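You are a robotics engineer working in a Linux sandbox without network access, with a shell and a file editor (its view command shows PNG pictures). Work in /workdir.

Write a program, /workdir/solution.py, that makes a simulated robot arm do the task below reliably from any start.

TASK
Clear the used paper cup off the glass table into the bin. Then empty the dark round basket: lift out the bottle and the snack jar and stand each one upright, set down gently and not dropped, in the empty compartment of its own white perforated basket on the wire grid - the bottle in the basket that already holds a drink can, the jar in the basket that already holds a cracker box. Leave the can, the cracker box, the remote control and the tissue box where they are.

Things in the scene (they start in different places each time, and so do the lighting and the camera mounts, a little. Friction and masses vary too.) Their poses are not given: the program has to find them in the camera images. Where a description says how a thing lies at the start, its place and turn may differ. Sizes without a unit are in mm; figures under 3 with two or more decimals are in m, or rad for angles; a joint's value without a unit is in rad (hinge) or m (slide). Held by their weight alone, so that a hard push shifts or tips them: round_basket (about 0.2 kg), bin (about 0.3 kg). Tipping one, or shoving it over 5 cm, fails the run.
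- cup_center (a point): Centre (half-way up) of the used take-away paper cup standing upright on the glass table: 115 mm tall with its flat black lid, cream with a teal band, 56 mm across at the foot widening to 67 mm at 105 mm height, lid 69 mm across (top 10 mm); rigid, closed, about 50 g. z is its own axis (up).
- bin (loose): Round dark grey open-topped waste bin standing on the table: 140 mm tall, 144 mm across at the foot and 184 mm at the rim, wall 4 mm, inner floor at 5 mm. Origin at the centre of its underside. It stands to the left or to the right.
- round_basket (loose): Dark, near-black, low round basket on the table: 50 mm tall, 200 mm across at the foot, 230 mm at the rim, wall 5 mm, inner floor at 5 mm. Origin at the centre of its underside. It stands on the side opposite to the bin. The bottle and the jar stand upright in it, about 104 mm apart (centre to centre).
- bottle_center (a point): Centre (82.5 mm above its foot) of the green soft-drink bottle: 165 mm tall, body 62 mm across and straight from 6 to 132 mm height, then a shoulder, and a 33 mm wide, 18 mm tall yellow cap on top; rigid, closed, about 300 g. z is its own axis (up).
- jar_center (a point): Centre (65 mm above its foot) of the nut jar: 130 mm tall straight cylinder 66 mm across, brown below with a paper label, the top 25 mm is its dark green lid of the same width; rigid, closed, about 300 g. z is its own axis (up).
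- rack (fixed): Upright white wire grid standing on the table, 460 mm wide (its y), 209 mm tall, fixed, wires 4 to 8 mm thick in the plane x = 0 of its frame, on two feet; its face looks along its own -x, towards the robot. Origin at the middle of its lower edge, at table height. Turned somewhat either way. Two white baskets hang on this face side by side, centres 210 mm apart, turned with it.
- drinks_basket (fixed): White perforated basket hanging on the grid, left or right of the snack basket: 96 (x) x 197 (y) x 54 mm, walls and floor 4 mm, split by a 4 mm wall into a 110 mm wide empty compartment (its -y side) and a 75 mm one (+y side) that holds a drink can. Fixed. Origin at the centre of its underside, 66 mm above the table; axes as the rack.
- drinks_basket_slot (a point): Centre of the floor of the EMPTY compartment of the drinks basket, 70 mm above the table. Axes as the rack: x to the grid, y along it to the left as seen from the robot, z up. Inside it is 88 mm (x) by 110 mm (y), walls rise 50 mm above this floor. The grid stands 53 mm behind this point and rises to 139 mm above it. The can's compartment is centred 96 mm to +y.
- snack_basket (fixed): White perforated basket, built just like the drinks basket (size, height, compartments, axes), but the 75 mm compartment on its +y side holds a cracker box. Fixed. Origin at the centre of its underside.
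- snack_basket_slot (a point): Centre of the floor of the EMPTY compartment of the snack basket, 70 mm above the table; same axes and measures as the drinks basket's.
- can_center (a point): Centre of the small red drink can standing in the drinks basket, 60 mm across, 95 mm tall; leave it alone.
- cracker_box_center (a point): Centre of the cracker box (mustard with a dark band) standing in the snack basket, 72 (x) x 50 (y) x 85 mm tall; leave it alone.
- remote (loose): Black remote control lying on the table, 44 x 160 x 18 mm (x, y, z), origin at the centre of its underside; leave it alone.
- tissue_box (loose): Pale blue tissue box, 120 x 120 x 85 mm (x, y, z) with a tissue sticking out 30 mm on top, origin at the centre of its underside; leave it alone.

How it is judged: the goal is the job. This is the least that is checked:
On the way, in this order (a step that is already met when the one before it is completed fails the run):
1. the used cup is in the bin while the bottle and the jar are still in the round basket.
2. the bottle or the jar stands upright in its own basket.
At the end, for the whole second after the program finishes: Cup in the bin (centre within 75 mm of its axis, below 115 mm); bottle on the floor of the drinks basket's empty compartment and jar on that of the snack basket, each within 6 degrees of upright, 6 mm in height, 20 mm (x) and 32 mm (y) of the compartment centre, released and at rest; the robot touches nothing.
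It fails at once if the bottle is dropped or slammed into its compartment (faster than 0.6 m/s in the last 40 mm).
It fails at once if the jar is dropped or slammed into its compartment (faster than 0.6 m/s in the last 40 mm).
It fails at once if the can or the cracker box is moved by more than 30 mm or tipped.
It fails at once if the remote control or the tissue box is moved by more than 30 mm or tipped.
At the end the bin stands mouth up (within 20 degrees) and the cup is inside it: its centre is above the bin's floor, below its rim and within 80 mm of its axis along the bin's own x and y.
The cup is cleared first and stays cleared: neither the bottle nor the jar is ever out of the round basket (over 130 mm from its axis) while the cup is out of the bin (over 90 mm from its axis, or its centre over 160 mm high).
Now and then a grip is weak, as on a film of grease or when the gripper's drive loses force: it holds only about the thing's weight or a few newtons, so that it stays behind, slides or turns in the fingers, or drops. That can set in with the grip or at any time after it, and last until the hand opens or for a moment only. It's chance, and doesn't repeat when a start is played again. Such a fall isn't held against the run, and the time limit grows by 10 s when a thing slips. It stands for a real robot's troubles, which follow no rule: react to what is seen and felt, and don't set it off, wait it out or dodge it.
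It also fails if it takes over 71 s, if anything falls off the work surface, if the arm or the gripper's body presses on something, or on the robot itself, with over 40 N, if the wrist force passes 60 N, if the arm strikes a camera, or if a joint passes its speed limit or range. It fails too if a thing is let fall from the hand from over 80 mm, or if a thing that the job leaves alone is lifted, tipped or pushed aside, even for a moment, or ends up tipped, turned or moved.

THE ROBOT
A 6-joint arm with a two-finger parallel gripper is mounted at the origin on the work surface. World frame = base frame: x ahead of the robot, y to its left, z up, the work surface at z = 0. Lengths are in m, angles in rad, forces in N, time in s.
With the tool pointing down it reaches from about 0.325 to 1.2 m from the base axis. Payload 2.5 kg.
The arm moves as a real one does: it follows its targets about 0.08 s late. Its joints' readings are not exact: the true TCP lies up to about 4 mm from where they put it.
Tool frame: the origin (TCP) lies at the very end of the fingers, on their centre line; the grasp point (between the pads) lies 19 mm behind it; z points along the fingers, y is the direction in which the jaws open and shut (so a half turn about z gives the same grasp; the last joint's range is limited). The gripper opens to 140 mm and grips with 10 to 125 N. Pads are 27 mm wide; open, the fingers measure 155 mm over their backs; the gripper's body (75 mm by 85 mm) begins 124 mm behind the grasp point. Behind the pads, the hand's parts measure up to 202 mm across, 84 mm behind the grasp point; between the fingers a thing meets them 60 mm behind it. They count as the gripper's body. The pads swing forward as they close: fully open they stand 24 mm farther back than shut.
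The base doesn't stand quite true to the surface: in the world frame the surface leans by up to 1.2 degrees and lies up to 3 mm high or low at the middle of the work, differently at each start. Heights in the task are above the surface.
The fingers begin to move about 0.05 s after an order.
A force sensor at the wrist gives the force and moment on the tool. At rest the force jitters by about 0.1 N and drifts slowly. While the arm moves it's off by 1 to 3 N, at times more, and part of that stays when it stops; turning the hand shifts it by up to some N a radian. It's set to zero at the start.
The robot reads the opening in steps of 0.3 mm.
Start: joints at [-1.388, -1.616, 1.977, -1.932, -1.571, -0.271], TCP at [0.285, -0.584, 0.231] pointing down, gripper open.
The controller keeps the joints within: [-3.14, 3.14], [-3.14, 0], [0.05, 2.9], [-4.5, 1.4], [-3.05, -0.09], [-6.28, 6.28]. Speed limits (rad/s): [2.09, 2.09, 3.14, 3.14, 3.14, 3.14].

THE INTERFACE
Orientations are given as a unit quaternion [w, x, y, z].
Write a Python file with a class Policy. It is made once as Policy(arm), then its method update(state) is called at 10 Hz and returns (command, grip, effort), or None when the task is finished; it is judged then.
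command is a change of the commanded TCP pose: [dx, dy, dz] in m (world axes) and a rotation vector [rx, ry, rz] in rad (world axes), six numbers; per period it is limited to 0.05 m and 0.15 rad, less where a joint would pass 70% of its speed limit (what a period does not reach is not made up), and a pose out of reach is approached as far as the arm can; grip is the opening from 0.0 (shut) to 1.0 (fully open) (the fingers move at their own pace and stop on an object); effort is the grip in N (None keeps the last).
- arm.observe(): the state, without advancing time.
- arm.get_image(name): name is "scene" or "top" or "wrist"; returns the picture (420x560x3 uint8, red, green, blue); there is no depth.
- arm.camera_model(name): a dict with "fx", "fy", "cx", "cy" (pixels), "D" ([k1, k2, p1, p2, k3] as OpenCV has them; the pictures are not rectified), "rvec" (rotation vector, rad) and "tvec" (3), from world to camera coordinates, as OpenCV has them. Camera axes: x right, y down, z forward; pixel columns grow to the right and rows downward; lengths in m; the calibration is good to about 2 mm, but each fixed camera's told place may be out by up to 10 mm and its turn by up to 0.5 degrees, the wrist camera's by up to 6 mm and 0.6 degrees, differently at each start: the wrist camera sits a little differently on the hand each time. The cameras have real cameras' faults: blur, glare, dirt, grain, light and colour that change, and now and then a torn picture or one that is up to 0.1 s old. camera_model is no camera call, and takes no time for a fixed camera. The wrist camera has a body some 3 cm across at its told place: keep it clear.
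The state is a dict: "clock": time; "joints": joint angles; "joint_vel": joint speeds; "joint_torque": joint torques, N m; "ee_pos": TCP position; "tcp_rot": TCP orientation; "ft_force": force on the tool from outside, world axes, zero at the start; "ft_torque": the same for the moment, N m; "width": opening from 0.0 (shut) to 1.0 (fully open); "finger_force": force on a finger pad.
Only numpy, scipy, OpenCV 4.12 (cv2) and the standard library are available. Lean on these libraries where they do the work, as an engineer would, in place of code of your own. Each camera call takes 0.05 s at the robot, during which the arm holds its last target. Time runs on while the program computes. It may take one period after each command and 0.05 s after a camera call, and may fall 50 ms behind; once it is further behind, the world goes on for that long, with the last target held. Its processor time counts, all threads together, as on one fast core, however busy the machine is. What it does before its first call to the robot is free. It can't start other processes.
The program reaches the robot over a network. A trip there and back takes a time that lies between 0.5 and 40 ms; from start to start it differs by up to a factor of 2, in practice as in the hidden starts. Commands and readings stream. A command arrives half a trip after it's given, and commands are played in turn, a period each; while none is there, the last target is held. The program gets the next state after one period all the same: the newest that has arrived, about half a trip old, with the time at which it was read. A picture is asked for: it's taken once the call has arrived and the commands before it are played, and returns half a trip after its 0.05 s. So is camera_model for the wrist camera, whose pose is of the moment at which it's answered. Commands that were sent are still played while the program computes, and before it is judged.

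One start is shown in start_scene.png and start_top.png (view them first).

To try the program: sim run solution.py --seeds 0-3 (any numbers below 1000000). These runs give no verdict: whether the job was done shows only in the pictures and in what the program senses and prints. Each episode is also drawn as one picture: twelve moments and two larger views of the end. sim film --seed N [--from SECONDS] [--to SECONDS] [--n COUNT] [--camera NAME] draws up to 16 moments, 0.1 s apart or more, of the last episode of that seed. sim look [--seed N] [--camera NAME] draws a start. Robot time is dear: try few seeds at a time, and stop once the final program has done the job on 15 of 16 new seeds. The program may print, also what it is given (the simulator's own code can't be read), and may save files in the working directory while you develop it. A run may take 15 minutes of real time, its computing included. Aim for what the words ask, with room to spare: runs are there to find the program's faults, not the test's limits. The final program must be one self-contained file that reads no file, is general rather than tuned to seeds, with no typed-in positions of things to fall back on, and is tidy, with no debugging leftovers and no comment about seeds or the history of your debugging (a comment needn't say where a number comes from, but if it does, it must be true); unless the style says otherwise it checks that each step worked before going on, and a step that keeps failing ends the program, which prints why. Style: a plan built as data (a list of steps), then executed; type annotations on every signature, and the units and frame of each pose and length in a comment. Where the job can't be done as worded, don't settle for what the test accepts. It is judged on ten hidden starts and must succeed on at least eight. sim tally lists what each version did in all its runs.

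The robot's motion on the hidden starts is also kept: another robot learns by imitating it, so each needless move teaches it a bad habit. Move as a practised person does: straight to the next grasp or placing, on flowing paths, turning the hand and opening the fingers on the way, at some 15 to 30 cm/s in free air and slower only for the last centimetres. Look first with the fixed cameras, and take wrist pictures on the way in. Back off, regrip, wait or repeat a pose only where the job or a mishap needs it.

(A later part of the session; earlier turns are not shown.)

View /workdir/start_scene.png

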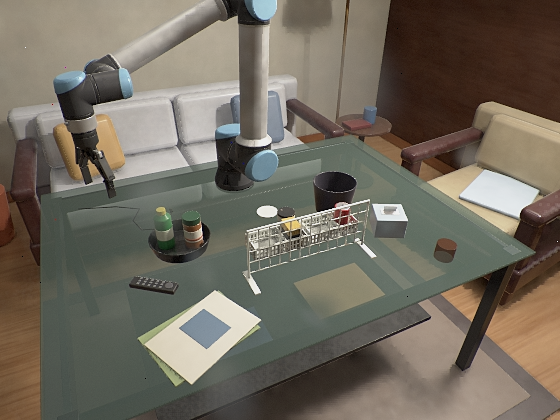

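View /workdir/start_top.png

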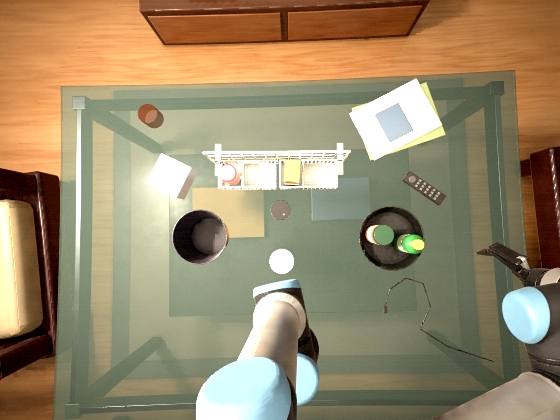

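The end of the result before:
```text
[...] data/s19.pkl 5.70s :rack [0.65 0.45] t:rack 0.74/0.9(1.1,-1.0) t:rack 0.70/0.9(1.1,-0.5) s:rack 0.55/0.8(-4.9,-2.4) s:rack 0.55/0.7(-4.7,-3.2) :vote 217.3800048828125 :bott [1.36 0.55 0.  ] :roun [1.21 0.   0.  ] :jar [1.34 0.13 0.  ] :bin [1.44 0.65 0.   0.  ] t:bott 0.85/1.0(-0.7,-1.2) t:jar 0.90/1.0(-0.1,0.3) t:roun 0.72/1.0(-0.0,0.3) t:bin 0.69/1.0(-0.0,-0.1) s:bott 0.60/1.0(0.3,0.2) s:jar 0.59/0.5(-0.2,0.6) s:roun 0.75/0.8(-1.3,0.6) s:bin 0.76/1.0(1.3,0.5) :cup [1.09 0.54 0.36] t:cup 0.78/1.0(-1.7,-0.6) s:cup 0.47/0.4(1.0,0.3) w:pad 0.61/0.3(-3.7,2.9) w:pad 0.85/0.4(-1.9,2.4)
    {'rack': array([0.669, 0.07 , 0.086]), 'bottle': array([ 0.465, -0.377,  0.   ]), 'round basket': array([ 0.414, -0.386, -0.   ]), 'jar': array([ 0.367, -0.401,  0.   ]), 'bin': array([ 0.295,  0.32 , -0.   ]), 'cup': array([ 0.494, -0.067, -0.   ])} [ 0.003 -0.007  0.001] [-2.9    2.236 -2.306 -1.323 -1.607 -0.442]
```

View /workdir/pics/b0.png

View /workdir/pics/a0.png

```bash
cd /workdir; export OMP_NUM_THREADS=1 OPENBLAS_NUM_THREADS=1; python3 -m cProfile -s tottime dev/t_survey.py 'data/s00.pkl' | head -30 | cut -c1-150; cp pics/b0.png /tmp/
```

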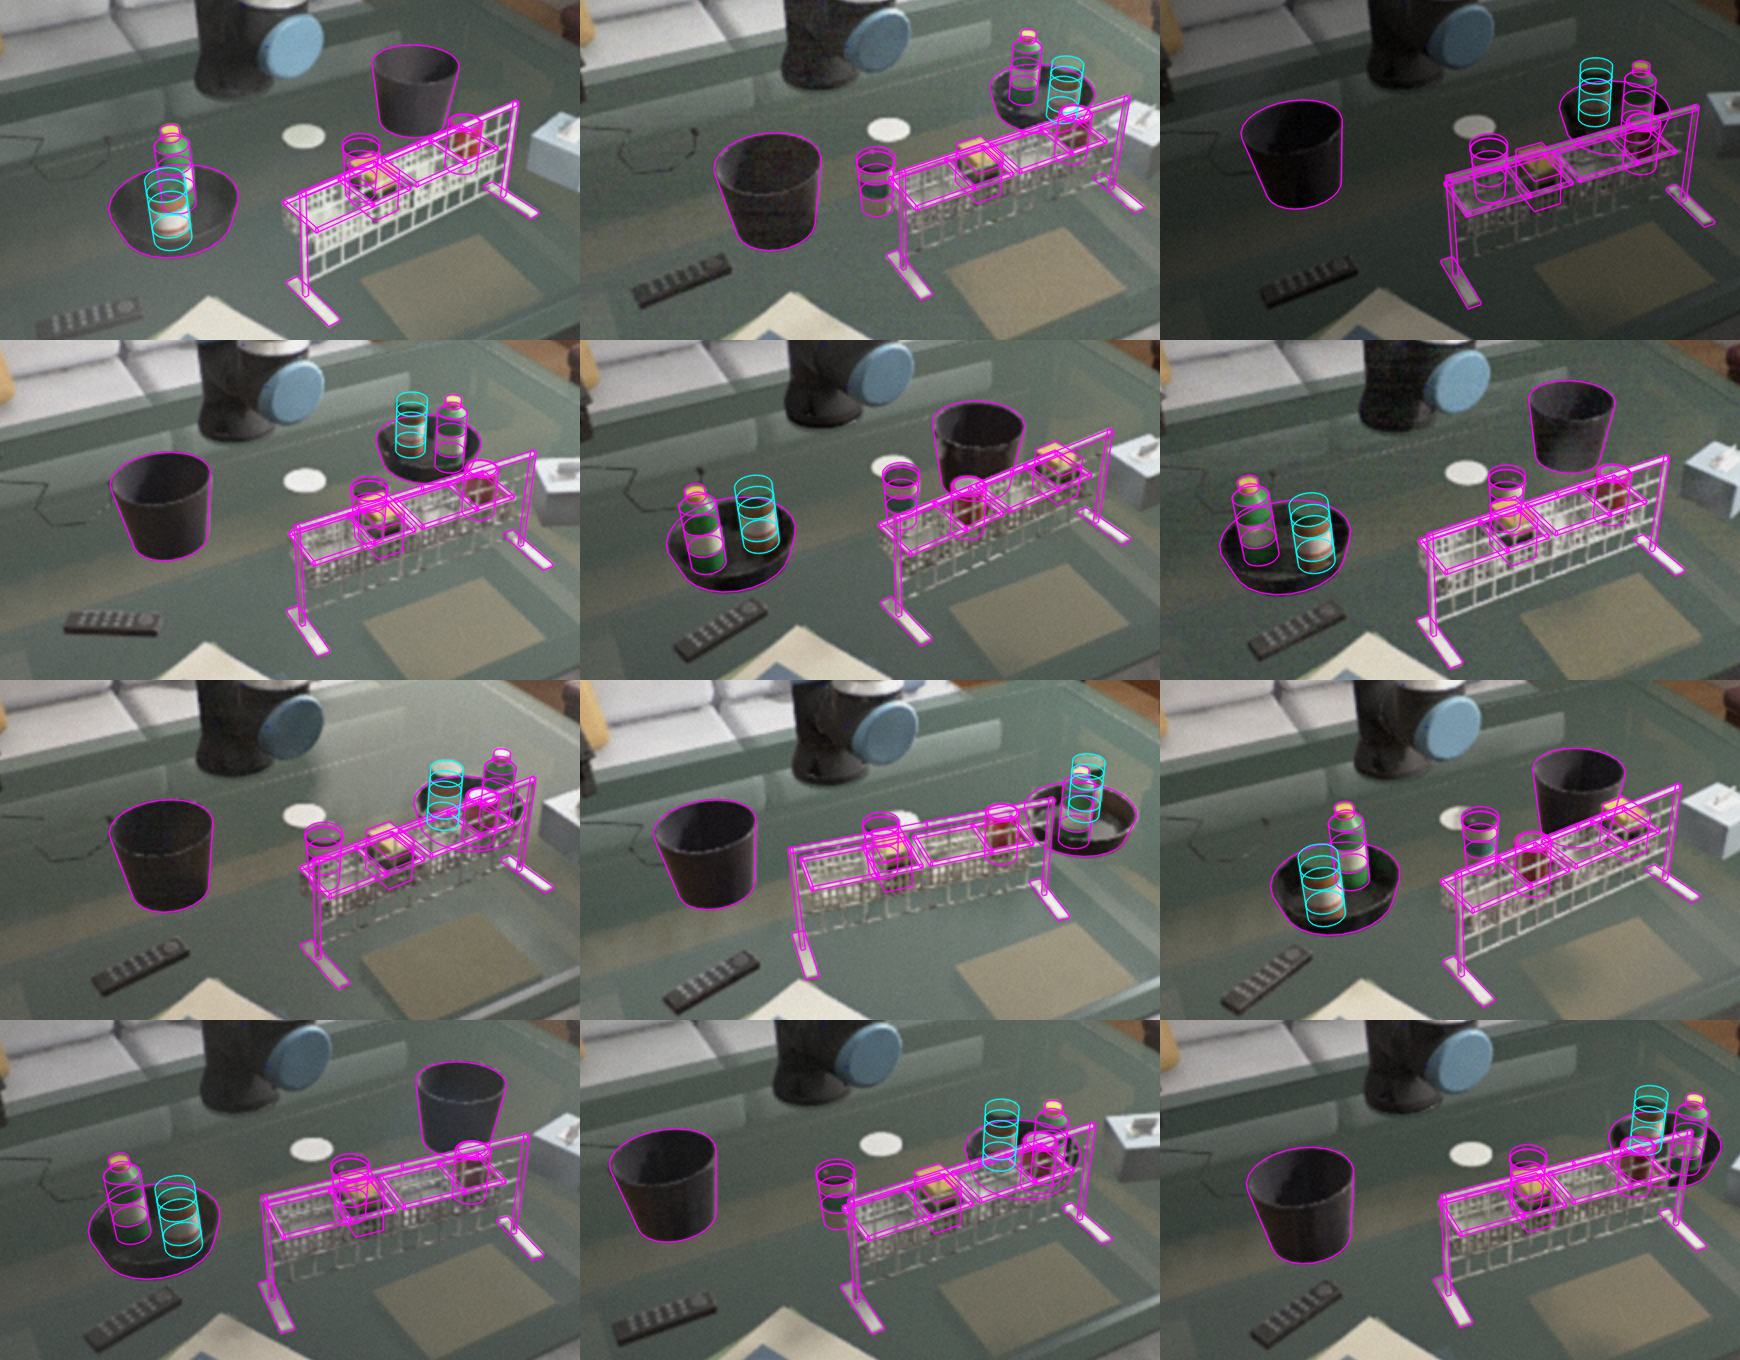

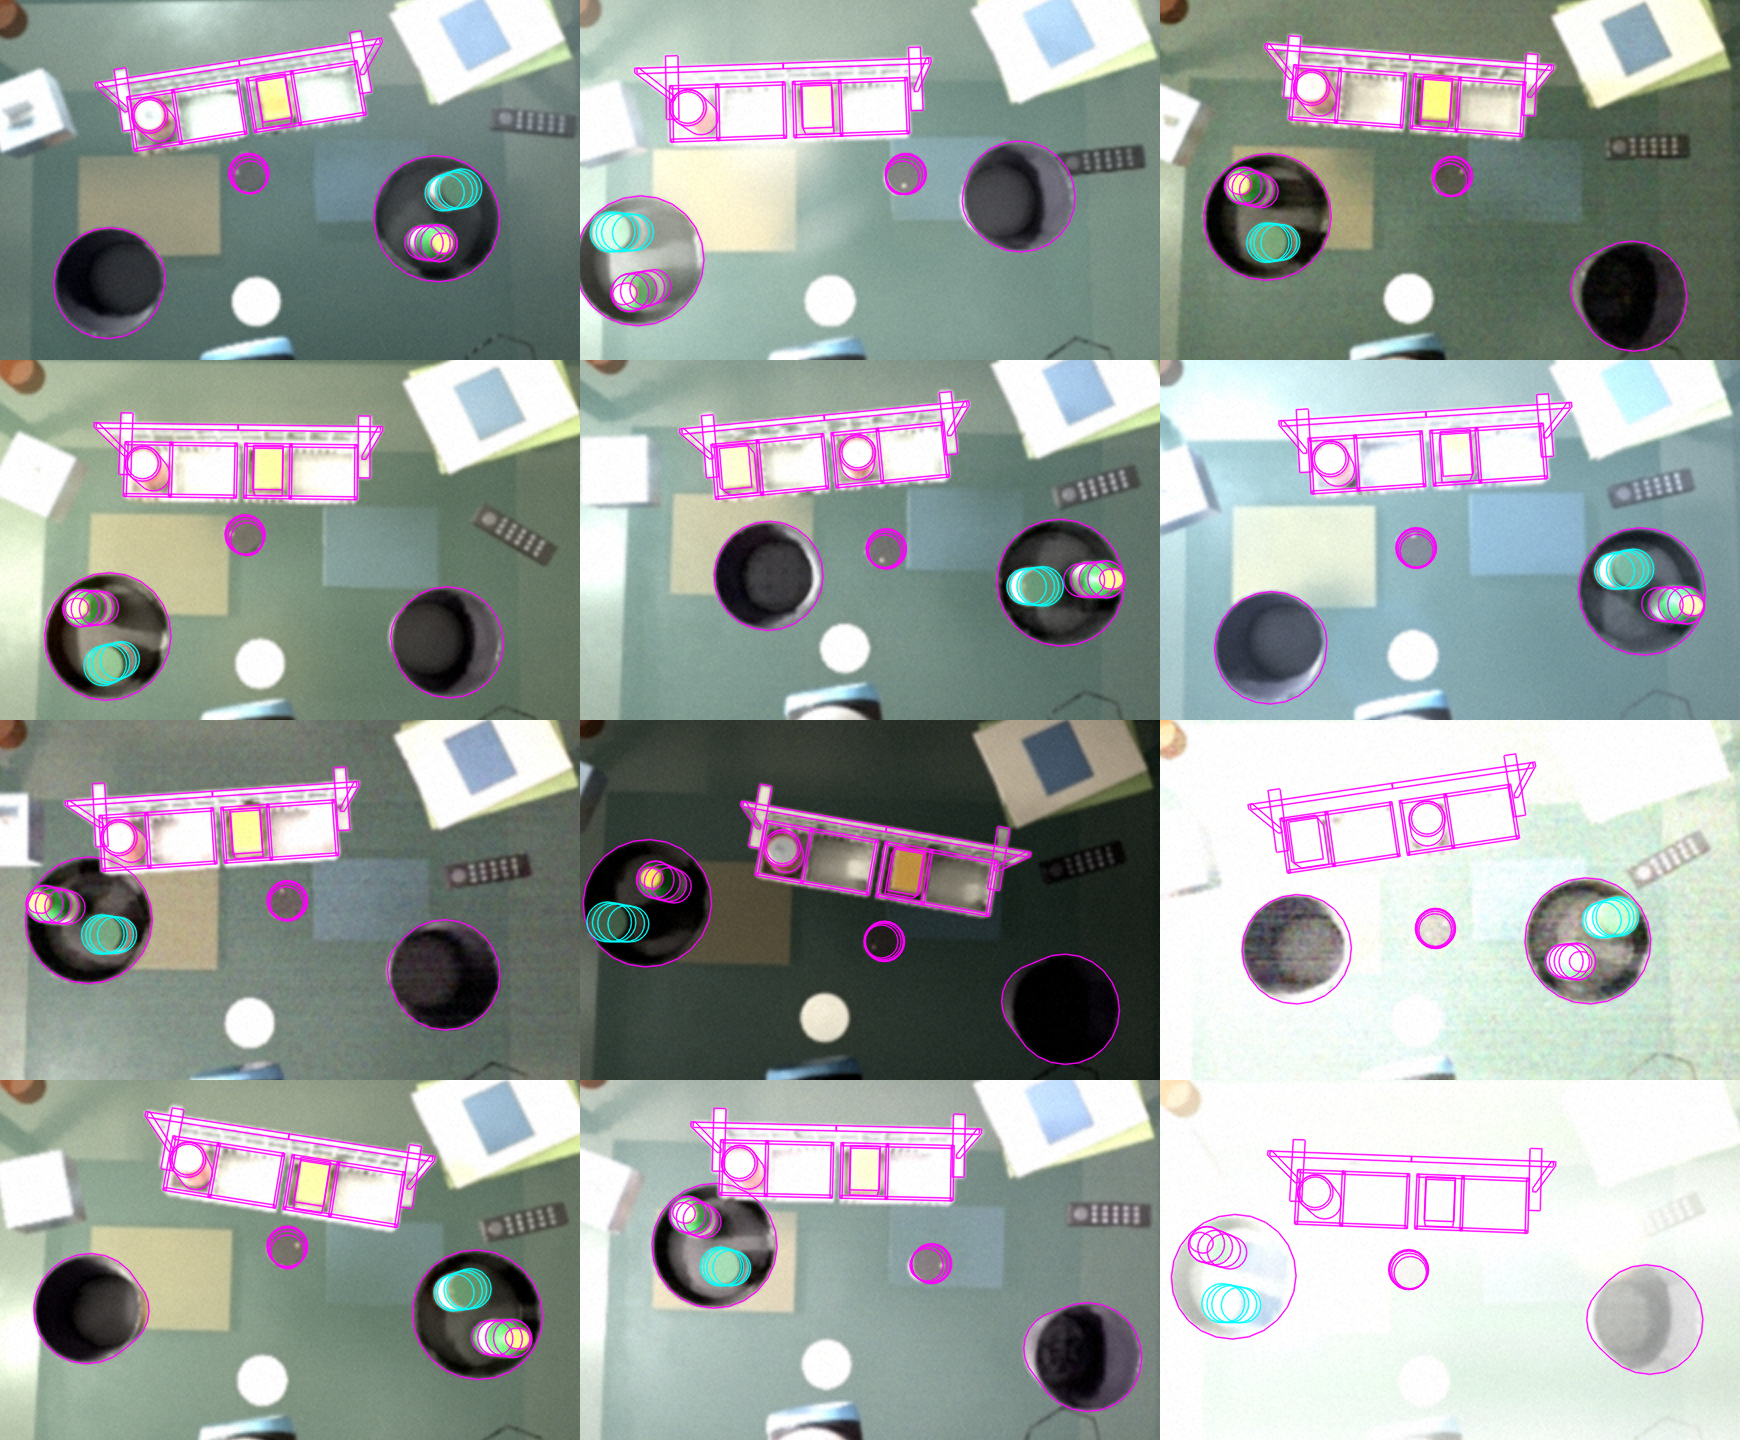

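```text
data/s00.pkl 6.42s :rack [1.26 0.65] t:rack 0.73/0.9(1.3,0.0) t:rack 0.69/0.9(2.0,0.3) s:rack 0.71/0.8(-3.7,4.9) s:rack 0.75/0.7(-3.2,3.7) :vote 208.1
    {'rack': array([0.709, 0.054, 0.138]), 'bottle': array([ 0.411, -0.275, -0.   ]), 'round basket': array([ 0.455, -0.295,  0.   ]), 'jar': array([ 
         757165 function calls (740832 primitive calls) in 8.135 seconds

   Ordered by: internal time

   ncalls  tottime  percall  cumtime  percall filename:lineno(function)
      464    4.313    0.009    4.313    0.009 {matchTemplate}
     5586    0.199    0.000    0.199    0.000 S:590(<genexpr>)
     5786    0.170    0.000    0.170    0.000 S:226(project)
      522    0.138    0.000    0.360    0.001 S:259(paint)
     5399    0.127    0.000    0.130    0.000 S:50(transform)
    88/85    0.126    0.001    0.136    0.002 {built-in method _imp.create_dynamic}
     6005    0.113    0.000    0.113    0.000 {method 'reduce' of 'numpy.ufunc' objects}
      488    0.110    0.000    0.110    0.000 {built-in method marshal.loads}
     1026    0.089    0.000    0.125    0.000 S:37(make_pose)
        2    0.080    0.040    0.080    0.040 {imwrite}
      115    0.075    0.001    0.273    0.002 {built-in method builtins.sum}
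      711    0.071    0.000    0.071    0.000 {GaussianBlur}
      464    0.065    0.000    0.065    0.000 {warpAffine}
      525    0.061    0.000    0.061    0.000 {resize}
      234    0.055    0.000    0.753    0.003 S:247(draw)
      237    0.053    0.000    0.170    0.001 S:182(edge_field)
      859    0.052    0.000    0.070    0.000 _index_tricks_impl.py:344(__getitem__)
     5070    0.050    0.000    0.050    0.000 {fillConvexPoly}
      967    0.046    0.000    0.046    0.000 {method 'read' of '_io.BufferedReader' objects}
        3    0.042    0.014    0.161    0.054 S:207(make_view)
     3452    0.040    0.000    0.070    0.000 S:231(distance)
    88/56    0.040    0.000    0.592    0.011 {built-in method _imp.exec_dynamic}
        5    0.039    0.008    4.550    0.910 S:531(candidates)
```

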